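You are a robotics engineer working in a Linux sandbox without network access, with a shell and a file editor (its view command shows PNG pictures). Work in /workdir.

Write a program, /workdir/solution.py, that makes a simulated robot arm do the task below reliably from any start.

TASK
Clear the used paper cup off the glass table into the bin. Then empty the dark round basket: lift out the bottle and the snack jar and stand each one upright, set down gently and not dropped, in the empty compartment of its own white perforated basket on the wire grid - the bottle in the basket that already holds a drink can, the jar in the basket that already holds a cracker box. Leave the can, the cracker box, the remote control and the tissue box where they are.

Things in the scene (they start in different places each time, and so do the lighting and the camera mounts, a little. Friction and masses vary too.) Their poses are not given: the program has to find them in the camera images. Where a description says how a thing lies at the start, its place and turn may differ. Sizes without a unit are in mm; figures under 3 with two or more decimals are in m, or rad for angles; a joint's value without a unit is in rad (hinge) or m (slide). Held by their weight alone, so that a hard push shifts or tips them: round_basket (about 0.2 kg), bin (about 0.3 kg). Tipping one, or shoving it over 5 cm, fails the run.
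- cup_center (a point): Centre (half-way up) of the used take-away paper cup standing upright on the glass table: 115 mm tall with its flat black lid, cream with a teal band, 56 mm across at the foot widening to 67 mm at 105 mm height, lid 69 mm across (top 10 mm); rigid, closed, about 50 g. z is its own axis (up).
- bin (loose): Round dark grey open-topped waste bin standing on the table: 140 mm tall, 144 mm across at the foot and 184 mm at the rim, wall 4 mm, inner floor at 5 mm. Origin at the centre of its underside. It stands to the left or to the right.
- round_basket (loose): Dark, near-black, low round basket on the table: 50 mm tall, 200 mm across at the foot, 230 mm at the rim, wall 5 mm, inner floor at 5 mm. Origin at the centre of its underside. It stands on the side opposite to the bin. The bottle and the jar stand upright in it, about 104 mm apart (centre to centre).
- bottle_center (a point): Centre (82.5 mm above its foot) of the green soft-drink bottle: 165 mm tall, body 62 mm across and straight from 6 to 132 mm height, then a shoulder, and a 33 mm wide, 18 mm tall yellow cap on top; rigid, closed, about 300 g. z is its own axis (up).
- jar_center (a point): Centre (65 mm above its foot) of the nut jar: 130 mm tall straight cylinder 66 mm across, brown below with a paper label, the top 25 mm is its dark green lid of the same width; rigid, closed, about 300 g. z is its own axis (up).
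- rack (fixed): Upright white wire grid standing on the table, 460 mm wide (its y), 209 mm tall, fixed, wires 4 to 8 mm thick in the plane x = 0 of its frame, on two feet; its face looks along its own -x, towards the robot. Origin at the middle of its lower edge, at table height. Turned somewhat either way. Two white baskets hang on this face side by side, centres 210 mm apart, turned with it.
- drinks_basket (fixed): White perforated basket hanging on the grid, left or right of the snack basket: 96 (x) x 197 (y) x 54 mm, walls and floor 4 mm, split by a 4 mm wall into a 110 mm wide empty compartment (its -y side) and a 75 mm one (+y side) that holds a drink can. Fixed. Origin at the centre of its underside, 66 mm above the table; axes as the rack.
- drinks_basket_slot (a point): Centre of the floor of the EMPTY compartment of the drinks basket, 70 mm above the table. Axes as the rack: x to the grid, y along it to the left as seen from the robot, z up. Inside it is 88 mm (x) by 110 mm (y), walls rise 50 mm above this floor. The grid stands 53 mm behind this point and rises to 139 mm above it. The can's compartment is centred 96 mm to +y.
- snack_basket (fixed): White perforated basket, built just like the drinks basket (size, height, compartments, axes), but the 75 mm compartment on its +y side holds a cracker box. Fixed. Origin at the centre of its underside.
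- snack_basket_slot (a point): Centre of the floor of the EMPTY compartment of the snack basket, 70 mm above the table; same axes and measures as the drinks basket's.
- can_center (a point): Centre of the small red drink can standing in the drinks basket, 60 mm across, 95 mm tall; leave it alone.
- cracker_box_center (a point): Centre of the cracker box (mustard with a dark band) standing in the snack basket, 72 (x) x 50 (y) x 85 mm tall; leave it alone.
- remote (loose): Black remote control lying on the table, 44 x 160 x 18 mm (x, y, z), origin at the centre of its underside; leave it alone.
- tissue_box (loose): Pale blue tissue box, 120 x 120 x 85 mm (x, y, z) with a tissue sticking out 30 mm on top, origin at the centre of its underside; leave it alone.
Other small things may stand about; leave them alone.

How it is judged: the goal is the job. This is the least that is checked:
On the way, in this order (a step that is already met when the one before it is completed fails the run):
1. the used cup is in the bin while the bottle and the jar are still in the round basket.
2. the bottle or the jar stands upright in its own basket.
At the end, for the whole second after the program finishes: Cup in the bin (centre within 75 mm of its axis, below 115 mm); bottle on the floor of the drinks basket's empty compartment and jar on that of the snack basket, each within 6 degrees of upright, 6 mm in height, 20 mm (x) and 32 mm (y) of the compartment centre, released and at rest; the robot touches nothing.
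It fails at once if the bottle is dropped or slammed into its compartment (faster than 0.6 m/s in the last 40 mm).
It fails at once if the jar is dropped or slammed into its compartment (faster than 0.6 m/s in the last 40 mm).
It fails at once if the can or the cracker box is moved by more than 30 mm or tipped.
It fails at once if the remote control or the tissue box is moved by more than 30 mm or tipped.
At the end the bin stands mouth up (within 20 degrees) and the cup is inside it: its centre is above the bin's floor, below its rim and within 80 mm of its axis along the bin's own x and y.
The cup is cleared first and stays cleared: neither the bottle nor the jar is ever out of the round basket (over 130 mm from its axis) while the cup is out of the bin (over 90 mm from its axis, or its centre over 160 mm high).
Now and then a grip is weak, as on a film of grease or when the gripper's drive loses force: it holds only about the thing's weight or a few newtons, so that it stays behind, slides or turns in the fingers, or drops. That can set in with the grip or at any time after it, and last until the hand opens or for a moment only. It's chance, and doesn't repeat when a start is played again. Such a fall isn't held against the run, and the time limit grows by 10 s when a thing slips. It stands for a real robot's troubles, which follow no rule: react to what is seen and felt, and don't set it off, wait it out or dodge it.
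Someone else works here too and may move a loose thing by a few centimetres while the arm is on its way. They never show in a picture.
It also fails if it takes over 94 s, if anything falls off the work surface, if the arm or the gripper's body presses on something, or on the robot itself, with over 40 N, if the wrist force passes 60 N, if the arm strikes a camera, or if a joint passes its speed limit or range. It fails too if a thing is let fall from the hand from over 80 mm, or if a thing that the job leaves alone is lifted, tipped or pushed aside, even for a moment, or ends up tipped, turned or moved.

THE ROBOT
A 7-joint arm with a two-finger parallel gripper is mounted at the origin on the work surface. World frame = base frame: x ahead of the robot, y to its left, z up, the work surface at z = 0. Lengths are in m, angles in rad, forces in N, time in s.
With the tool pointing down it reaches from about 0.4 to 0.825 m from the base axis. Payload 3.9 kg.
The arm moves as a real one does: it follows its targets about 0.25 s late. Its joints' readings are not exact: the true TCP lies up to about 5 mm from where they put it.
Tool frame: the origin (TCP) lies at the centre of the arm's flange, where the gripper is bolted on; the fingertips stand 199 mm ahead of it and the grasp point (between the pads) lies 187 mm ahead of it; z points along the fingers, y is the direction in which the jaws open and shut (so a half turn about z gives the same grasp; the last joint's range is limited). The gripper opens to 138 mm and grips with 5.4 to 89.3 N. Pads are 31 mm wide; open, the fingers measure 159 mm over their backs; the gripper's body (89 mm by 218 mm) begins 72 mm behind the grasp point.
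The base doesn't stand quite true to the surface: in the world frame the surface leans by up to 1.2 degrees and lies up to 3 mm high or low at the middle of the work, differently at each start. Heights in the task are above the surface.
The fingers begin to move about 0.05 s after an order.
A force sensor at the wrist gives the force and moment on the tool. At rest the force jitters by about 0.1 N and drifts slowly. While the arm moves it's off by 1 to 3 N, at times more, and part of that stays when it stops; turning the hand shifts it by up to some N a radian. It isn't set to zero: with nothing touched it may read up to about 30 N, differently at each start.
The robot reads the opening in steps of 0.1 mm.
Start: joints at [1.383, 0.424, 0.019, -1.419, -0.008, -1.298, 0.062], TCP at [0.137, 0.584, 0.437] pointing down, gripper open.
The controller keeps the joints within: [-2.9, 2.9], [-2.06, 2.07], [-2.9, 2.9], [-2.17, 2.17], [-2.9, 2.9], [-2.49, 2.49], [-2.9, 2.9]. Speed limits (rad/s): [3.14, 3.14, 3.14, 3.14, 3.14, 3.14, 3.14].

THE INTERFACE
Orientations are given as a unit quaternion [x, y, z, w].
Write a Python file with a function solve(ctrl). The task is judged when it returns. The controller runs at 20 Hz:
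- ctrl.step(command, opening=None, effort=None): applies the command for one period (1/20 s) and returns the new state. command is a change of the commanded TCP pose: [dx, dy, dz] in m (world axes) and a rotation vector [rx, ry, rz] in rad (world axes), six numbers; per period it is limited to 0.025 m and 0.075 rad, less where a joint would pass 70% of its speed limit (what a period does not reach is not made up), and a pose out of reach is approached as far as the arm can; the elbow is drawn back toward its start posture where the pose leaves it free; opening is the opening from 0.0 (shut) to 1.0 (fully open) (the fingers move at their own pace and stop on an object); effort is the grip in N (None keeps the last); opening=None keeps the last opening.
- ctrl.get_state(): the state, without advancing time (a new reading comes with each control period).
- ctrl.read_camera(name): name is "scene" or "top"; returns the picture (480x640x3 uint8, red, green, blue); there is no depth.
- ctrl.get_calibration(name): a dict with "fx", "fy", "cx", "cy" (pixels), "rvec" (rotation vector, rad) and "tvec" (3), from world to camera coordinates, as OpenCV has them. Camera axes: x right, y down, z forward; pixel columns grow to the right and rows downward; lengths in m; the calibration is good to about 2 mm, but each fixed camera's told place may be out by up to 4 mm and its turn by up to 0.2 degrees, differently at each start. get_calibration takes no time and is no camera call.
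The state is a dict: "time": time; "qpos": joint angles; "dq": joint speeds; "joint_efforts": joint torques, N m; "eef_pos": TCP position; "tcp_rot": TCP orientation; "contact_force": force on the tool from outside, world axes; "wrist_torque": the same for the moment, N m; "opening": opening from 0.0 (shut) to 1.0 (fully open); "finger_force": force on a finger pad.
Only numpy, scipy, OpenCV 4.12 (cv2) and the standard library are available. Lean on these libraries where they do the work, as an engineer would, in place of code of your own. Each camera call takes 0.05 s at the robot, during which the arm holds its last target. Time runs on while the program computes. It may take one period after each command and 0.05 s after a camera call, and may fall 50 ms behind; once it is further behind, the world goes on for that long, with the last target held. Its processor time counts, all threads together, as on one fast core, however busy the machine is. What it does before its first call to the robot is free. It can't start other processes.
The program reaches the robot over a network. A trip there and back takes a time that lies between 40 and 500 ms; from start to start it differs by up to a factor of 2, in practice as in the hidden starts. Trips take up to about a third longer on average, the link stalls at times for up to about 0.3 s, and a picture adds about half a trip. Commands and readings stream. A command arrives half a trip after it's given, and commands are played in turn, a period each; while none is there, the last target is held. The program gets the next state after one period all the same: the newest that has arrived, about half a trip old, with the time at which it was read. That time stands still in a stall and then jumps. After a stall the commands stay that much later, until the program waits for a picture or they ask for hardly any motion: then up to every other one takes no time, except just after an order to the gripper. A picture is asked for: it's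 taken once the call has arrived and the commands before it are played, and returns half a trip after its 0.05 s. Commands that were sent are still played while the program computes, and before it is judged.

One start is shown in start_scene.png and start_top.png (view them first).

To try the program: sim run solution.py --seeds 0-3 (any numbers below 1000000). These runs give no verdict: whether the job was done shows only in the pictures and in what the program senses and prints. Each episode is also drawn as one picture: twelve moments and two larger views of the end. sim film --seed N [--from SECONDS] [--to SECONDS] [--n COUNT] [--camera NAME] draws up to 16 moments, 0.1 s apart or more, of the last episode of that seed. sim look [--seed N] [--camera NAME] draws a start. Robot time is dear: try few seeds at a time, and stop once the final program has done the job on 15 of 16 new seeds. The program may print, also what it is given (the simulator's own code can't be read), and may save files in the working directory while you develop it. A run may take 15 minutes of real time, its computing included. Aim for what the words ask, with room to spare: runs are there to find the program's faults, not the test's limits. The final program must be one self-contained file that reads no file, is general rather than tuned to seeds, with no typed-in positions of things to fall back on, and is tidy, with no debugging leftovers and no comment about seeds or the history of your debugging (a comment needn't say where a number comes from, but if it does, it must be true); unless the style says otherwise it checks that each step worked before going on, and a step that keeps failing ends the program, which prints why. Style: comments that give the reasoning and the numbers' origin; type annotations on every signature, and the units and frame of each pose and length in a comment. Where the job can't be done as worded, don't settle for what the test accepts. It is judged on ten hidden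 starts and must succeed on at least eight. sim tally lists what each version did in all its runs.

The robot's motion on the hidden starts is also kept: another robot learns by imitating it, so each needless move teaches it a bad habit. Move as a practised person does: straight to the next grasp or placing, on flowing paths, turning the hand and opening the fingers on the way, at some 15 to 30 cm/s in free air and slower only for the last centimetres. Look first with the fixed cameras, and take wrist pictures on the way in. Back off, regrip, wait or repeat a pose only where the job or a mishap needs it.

View /workdir/start_scene.png

View /workdir/start_top.png

```bash
cd /workdir; ls -la; sim --help; sim run --help; sim look --help; sim film --help; nproc; python3 -V; python3 -c "import scipy,numpy,cv2;print(scipy.__version__,numpy.__version__,cv2.__version__)"; pip list 2>/dev/null
```

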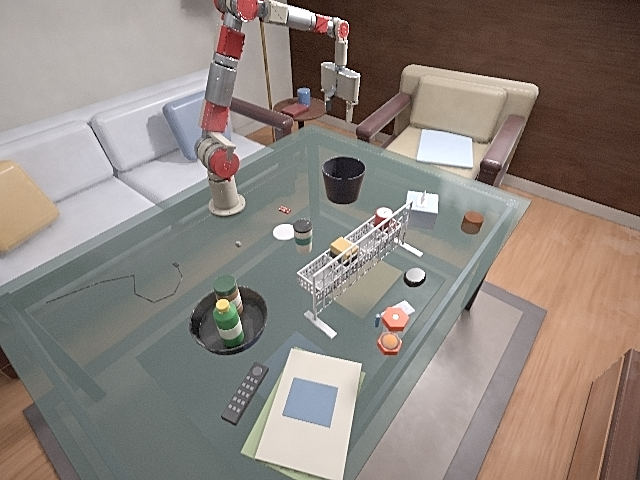

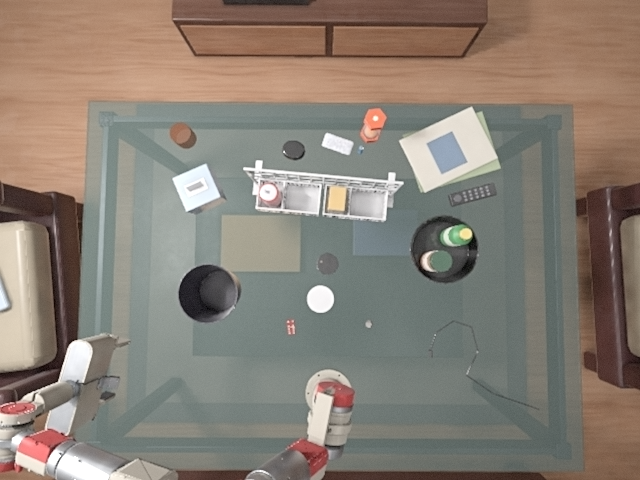

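```text
total 888
drwxr-xr-x  3 agent agent   4096 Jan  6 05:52 .
drwxr-xr-x 23 root  root    4096 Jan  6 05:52 ..
drwxr-xr-x  2 agent agent   4096 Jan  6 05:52 pics
-rw-r--r--  1 agent agent 489091 Jan  1  1970 start_scene.png
-rw-r--r--  1 agent agent 402641 Jan  1  1970 start_top.png
usage: sim [-h] {run,look,film,tally} ...

positional arguments:
  {run,look,film,tally}

options:
  -h, --help            show this help message and exit
usage: sim run [-h] [--seeds SEEDS] [--film] program

positional arguments:
  program

options:
  -h, --help     show this help message and exit
  --seeds SEEDS
  --film
usage: sim look [-h] [--seed SEED] [--camera CAMERA]

options:
  -h, --help       show this help message and exit
  --seed SEED
  --camera CAMERA
usage: sim film [-h] [--seed SEED] [--from START] [--to STOP] [--n N]
                [--camera CAMERA]

options:
  -h, --help       show this help message and exit
  --seed SEED
  --from START
  --to STOP
  --n N
  --camera CAMERA
4
Python 3.13.15
1.16.1 2.3.5 4.12.0
```

```bash
cd /workdir; for s in 0 1 2; do sim look --seed $s; done; ls pics; sim tally
```

```text
picture: /workdir/pics/look_1.png
picture: /workdir/pics/look_2.png
picture: /workdir/pics/look_3.png
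look_1.png
look_2.png
look_3.png
no runs yet
```

View /workdir/pics/look_1.png

View /workdir/pics/look_2.png

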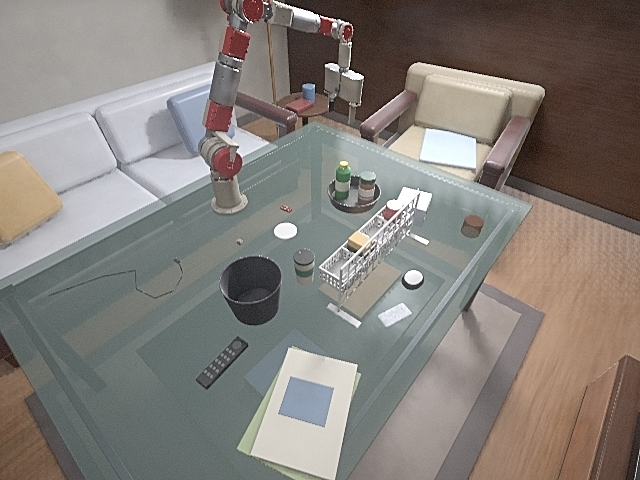

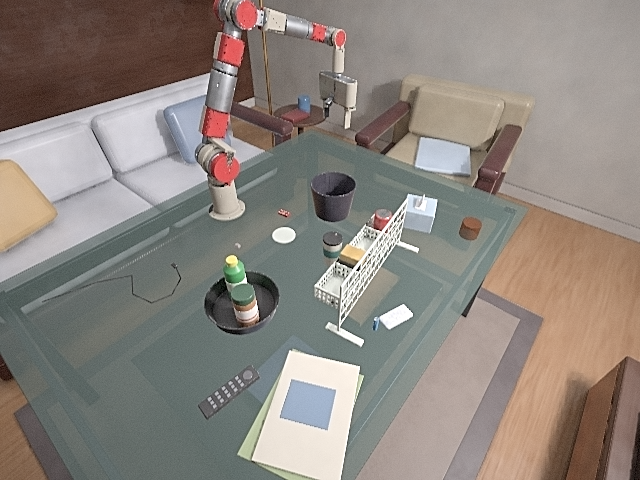

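```bash
cd /workdir; mkdir -p data dev; cat > dev/cap.py <<'E'
import numpy as np, cv2, pickle, os, time
def solve(ctrl):
    s=ctrl.get_state()
    d={'state':s}
    for c in ('top','scene'):
        d[c]=ctrl.read_camera(c); d[c+'_cal']=ctrl.get_calibration(c)
        print(c, d[c+'_cal'], ctrl.get_state()['time'])
    d['top2']=ctrl.read_camera('top')
    print(s)
    n=len([f for f in os.listdir('data') if f.startswith('s')])
    pickle.dump(d,open('data/s%02d_%d.pkl'%(n,os.getpid()),'wb'))
    print(n,os.getcwd())
E
time sim run dev/cap.py --seeds 0-1; ls data
```

```text
seed 0: ran (2.22 s)
  peaks (forces smoothed over 0.04 s; joint_speed as a share of its limit): {'wrist_N': 0.67, 'joint_speed': 0.01}
  printed:
    top {'fx': 379.8441679357068, 'fy': 379.8441679357068, 'cx': 324.12778759988083, 'cy': 243.05620882191099, 'rvec': array([ 2.17598643, -2.18960658,  0.06415979]), 'tvec': array([-0.00686281,  0.51977884,  1.2704473 ])} 0.2
    scene {'fx': 348.9437982344719, 'fy': 348.9437982344719, 'cx': 318.4548253435961, 'cy': 241.8727684076399, 'rvec': array([ 2.20375862,  0.82113287, -0.34409223]), 'tvec': array([-0.38490371, -0.15914236,  1.50571052])} 0.55
    {'time': 0.0, 'qpos': array([ 1.38479636,  0.43385835,  0.02620017, -1.42045163, -0.00337036,
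           -1.29501621,  0.05918692]), 'dq': array([-0.00372432, -0.01008037, -0.00351255,  0.01111445, -0.00167965,
            0.023825  , -0.00115481]), 'joint_efforts': array([ -0.09706711, -28.68630567,  -1.11937137,  20.26877138,
            -0.90717737,  -0.1473543 ,   0.05927897]), 'eef_pos': array([0.13213077, 0.5877268 , 0.43067155]), 'tcp_rot': array([ 7.80584472e-01,  6.25026676e-01, -5.42392065e-03, -3.41961830e-04]), 'contact_force': array([  7.15203386,  13.69398292, -22.93408908]), 'wrist_torque': array([ 0.36270242, -0.44472534, -0.15483844]), 'finger_force': 0.0, 'opening': 1.0000436109899693}
    1 /workdir
seed 1: ran (2.09 s)
  peaks (forces smoothed over 0.04 s; joint_speed as a share of its limit): {'wrist_N': 1.08, 'joint_speed': 0.01}
  printed:
    top {'fx': 379.8441679357068, 'fy': 379.8441679357068, 'cx': 324.12778759988083, 'cy': 243.05620882191099, 'rvec': array([ 2.16885653, -2.21315321,  0.06729312]), 'tvec': array([0.0131403 , 0.51827897, 1.29483546])} 0.1833
    scene {'fx': 348.9437982344719, 'fy': 348.9437982344719, 'cx': 318.4548253435961, 'cy': 241.8727684076399, 'rvec': array([ 2.18074705,  0.78519118, -0.3651281 ]), 'tvec': array([-0.39551814, -0.13949749,  1.49719419])} 0.45
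    {'time': 0.0, 'qpos': array([ 1.38739225,  0.43381828,  0.02617588, -1.42041788, -0.00369241,
           -1.29432544,  0.05875501]), 'dq': array([ 0.01322858, -0.01351127,  0.00550119,  0.01466881, -0.0109015 ,
            0.00335062,  0.00651499]), 'joint_efforts': array([-1.44471767e+00, -2.83341130e+01, -1.21398362e+00,  2.02889537e+01,
           -7.95561671e-01,  1.09738016e-02,  5.72260262e-02]), 'eef_pos': array([0.13067598, 0.5881596 , 0.43072142]), 'tcp_rot': array([ 7.79618826e-01,  6.26233925e-01, -5.03317933e-03, -4.73735267e-04]), 'contact_force': array([  2.02483202, -13.09211007,  -5.9148697 ]), 'wrist_torque': array([-0.15026294,  0.02751858, -0.13326507]), 'finger_force': 0.0, 'opening': 1.0000436109899693}
    0 /workdir
2 run
s00_1053.pkl
s01_1052.pkl

real	0m3.964s
user	0m0.027s
sys	0m0.008s
```

```bash
cd /workdir; cat > dev/cap.py <<'E'
import numpy as np, cv2, pickle, os, time
def solve(ctrl):
    s=ctrl.get_state()
    d={'state':s}
    for c in ('top','scene'):
        d[c]=ctrl.read_camera(c); d[c+'_cal']=ctrl.get_calibration(c)
    k='%06d'%(abs(d['top_cal']['tvec'][0])*1e7%1e6)
    pickle.dump(d,open('data/k%s.pkl'%k,'wb'))
    print('KEY',k, ctrl.get_state()['time'])
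E
rm data/*; sim run dev/cap.py --seeds 0-19 > dev/cap.log; cat > dev/ren.py <<'E'
import re,os,sys
t=open(sys.argv[1]).read()
for s,k in re.findall(r'seed (\d+):.*?KEY (\d+)',t,re.S): os.rename('data/k%s.pkl'%k,'data/s%d.pkl'%int(s))
E
python3 dev/ren.py dev/cap.log; grep KEY dev/cap.log | tr '\n' ' '; ls data pics
cat > dev/mont.py <<'E'
import pickle,cv2,numpy as np
for j in range(2):
  T=[];S=[]
  for i in range(j*12,min(20,j*12+12)):
    d=pickle.load(open(f'data/s{i}.pkl','rb'))
    t=d['top'][90:370,120:540,::-1].copy(); cv2.putText(t,str(i),(5,20),0,.7,(0,255,255),2);T.append(t)
    t=d['scene'][120:400,120:540,::-1].copy(); cv2.putText(t,str(i),(5,20),0,.7,(0,255,255),2);S.append(t)
  for n,L in(('T',T),('S',S)):
    cv2.imwrite(f'dev/m{n}{j}.png',np.vstack([np.hstack(L[k:k+4]) for k in range(0,len(L),4)]))
E
python3 dev/mont.py
```

View /workdir/dev/mT0.png

View /workdir/dev/mS0.png

```text
    KEY 068628 0.55     KEY 131403 0.45     KEY 182361 0.4083     KEY 062030 0.4917     KEY 032316 0.575     KEY 001980 0.775     KEY 183240 0.4667     KEY 001989 0.4583     KEY 294855 0.4917     KEY 101415 0.4583     KEY 262458 0.5833     KEY 158134 0.6167     KEY 108812 0.4667     KEY 069546 0.45     KEY 187274 0.5     KEY 075416 0.575     KEY 211672 0.65     KEY 101761 0.425     KEY 015525 0.5417     KEY 115801 0.6417 data:
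s0.pkl
s1.pkl
s10.pkl
s11.pkl
s12.pkl
s13.pkl
s14.pkl
s15.pkl
s16.pkl
s17.pkl
s18.pkl
s19.pkl
s2.pkl
s3.pkl
s4.pkl
s5.pkl
s6.pkl
s7.pkl
s8.pkl
s9.pkl

pics:
look_1.png
look_2.png
look_3.png
```

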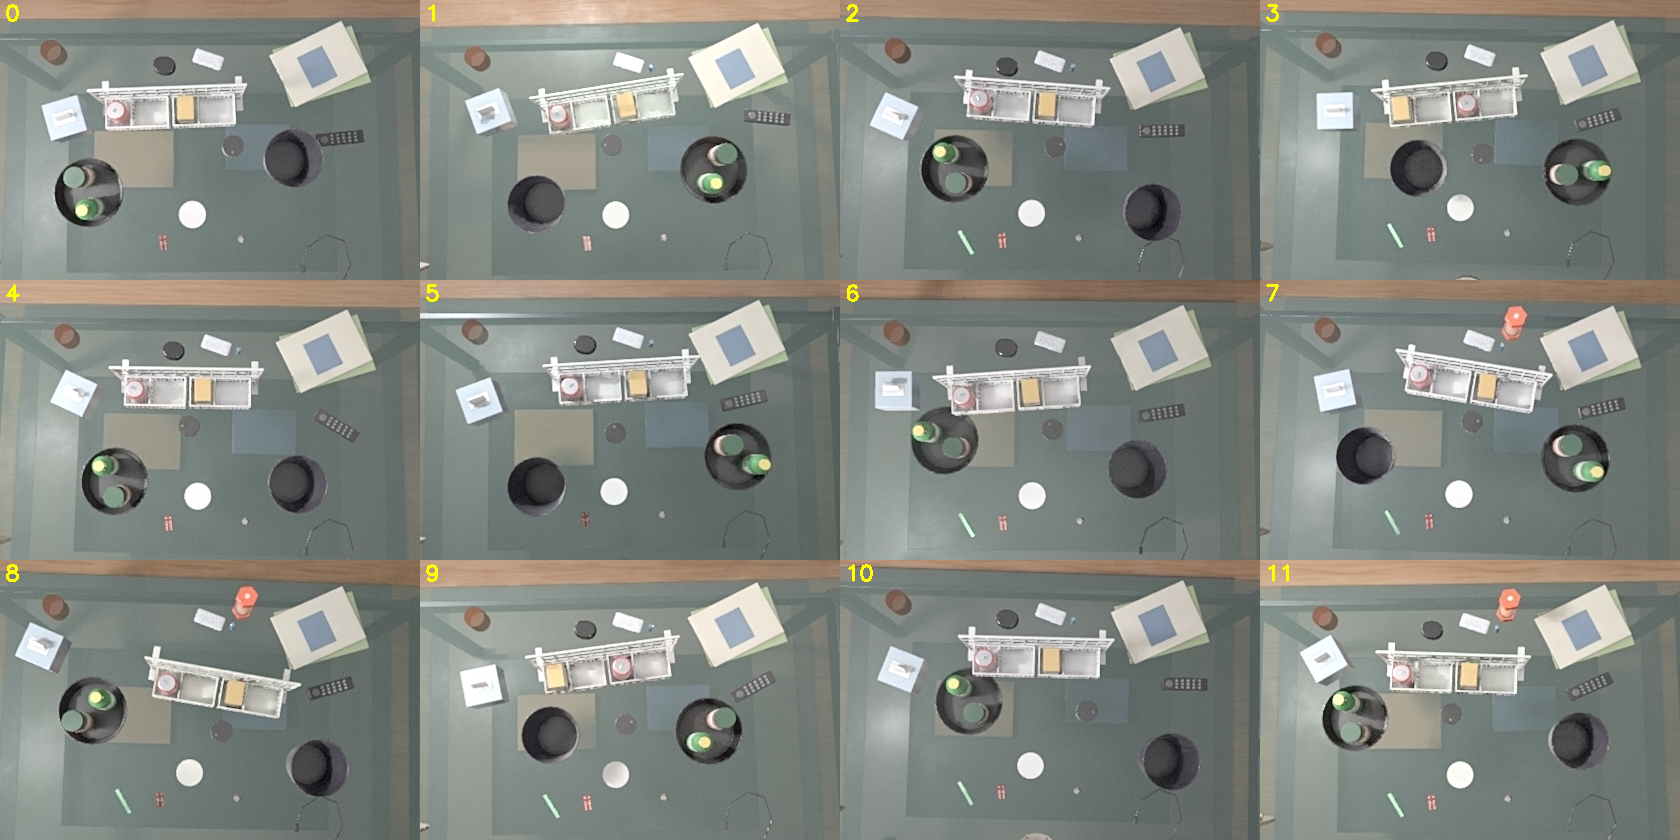

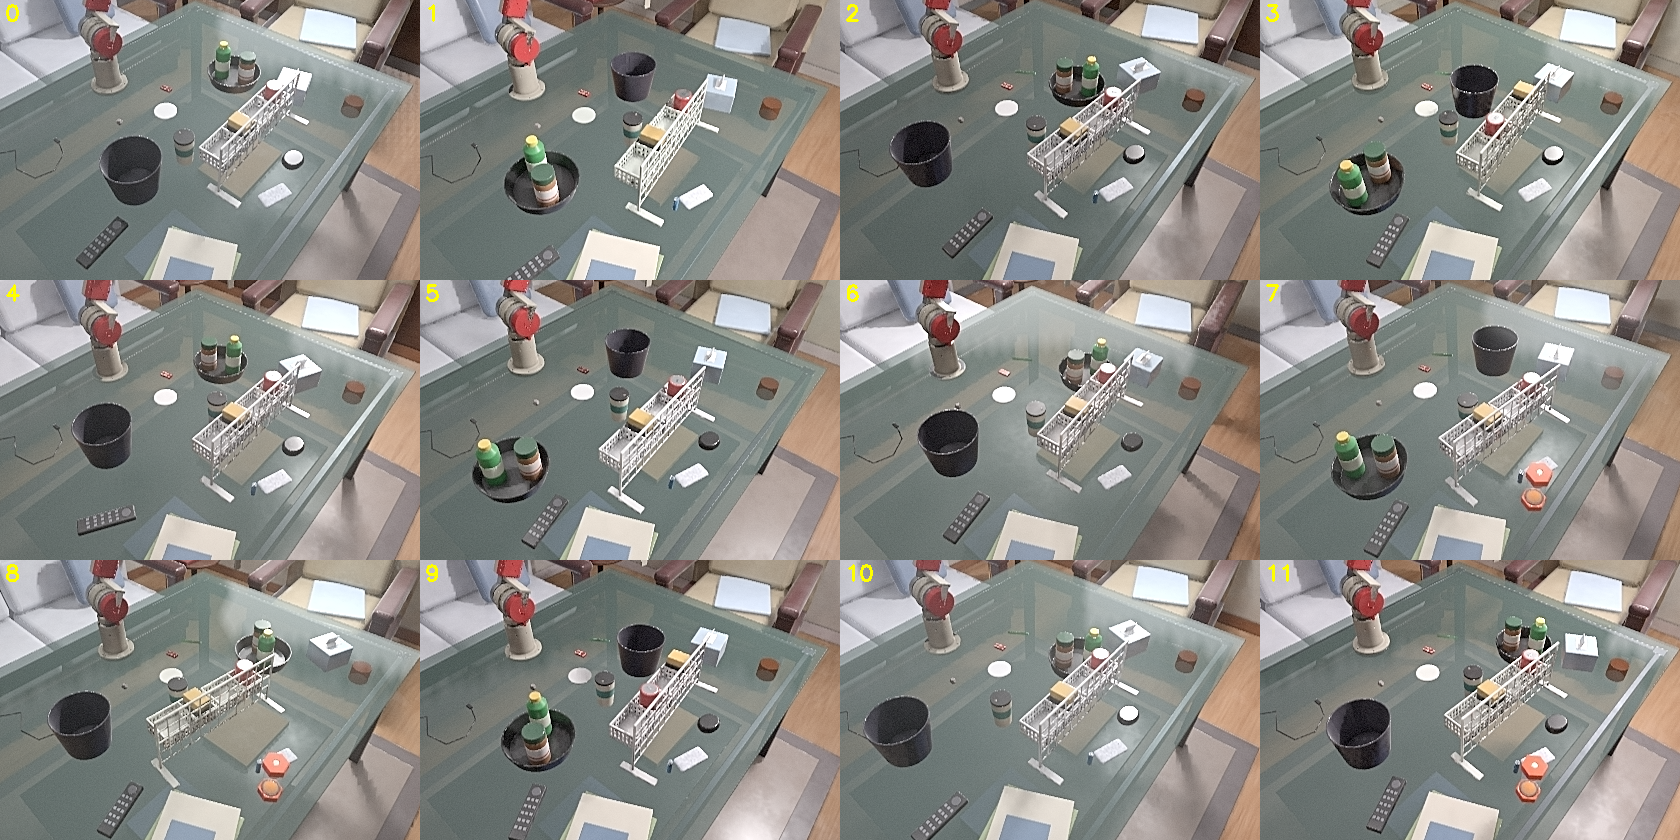

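```bash
cd /workdir; cat > dev/z.py <<'E'
import pickle,cv2,numpy as np,sys
from scipy.spatial.transform import Rotation as R
for i in (6,8):
    d=pickle.load(open(f'data/s{i}.pkl','rb'))
    a=cv2.resize(d['top'][130:330,160:490,::-1],None,fx=4,fy=4,interpolation=cv2.INTER_CUBIC)
    b=cv2.resize(d['scene'][150:350,160:490,::-1],None,fx=4,fy=4,interpolation=cv2.INTER_CUBIC)
    cv2.imwrite(f'dev/z{i}.png',np.vstack([a,b]))
for i in range(6):
    d=pickle.load(open(f'data/s{i}.pkl','rb'))
    for c in('top','scene'):
        k=d[c+'_cal'];print(c,-R.from_rotvec(k['rvec']).inv().apply(k['tvec']),k['fx'],k['cx'],k['cy'])
E
python3 dev/z.py
```

View /workdir/dev/z6.png

View /workdir/dev/z8.png

View /workdir/dev/mT1.png

```text
top [ 0.43275903 -0.0211392   1.30250768] 379.8441679357068 324.12778759988083 243.05620882191099
scene [ 1.07184775 -0.66826984  0.91934713] 348.9437982344719 318.4548253435961 241.8727684076399
top [0.43919963 0.00462975 1.32380772] 379.8441679357068 324.12778759988083 243.05620882191099
scene [ 1.08807183 -0.67902469  0.87892534] 348.9437982344719 318.4548253435961 241.8727684076399
top [0.42228886 0.00269985 1.32495526] 379.8441679357068 324.12778759988083 243.05620882191099
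scene [ 1.08826949 -0.6660506   0.90428719] 348.9437982344719 318.4548253435961 241.8727684076399
top [ 0.41391027 -0.00346126  1.32306461] 379.8441679357068 324.12778759988083 243.05620882191099
scene [ 1.0718676  -0.67461142  0.91829907] 348.9437982344719 318.4548253435961 241.8727684076399
top [ 0.43354454 -0.00494367  1.33086876] 379.8441679357068 324.12778759988083 243.05620882191099
scene [ 1.09853118 -0.64043725  0.90944795] 348.9437982344719 318.4548253435961 241.8727684076399
top [ 0.4266778  -0.00690049  1.31318387] 379.8441679357068 324.12778759988083 243.05620882191099
scene [ 1.07723014 -0.68700845  0.89818726] 348.9437982344719 318.4548253435961 241.8727684076399
```

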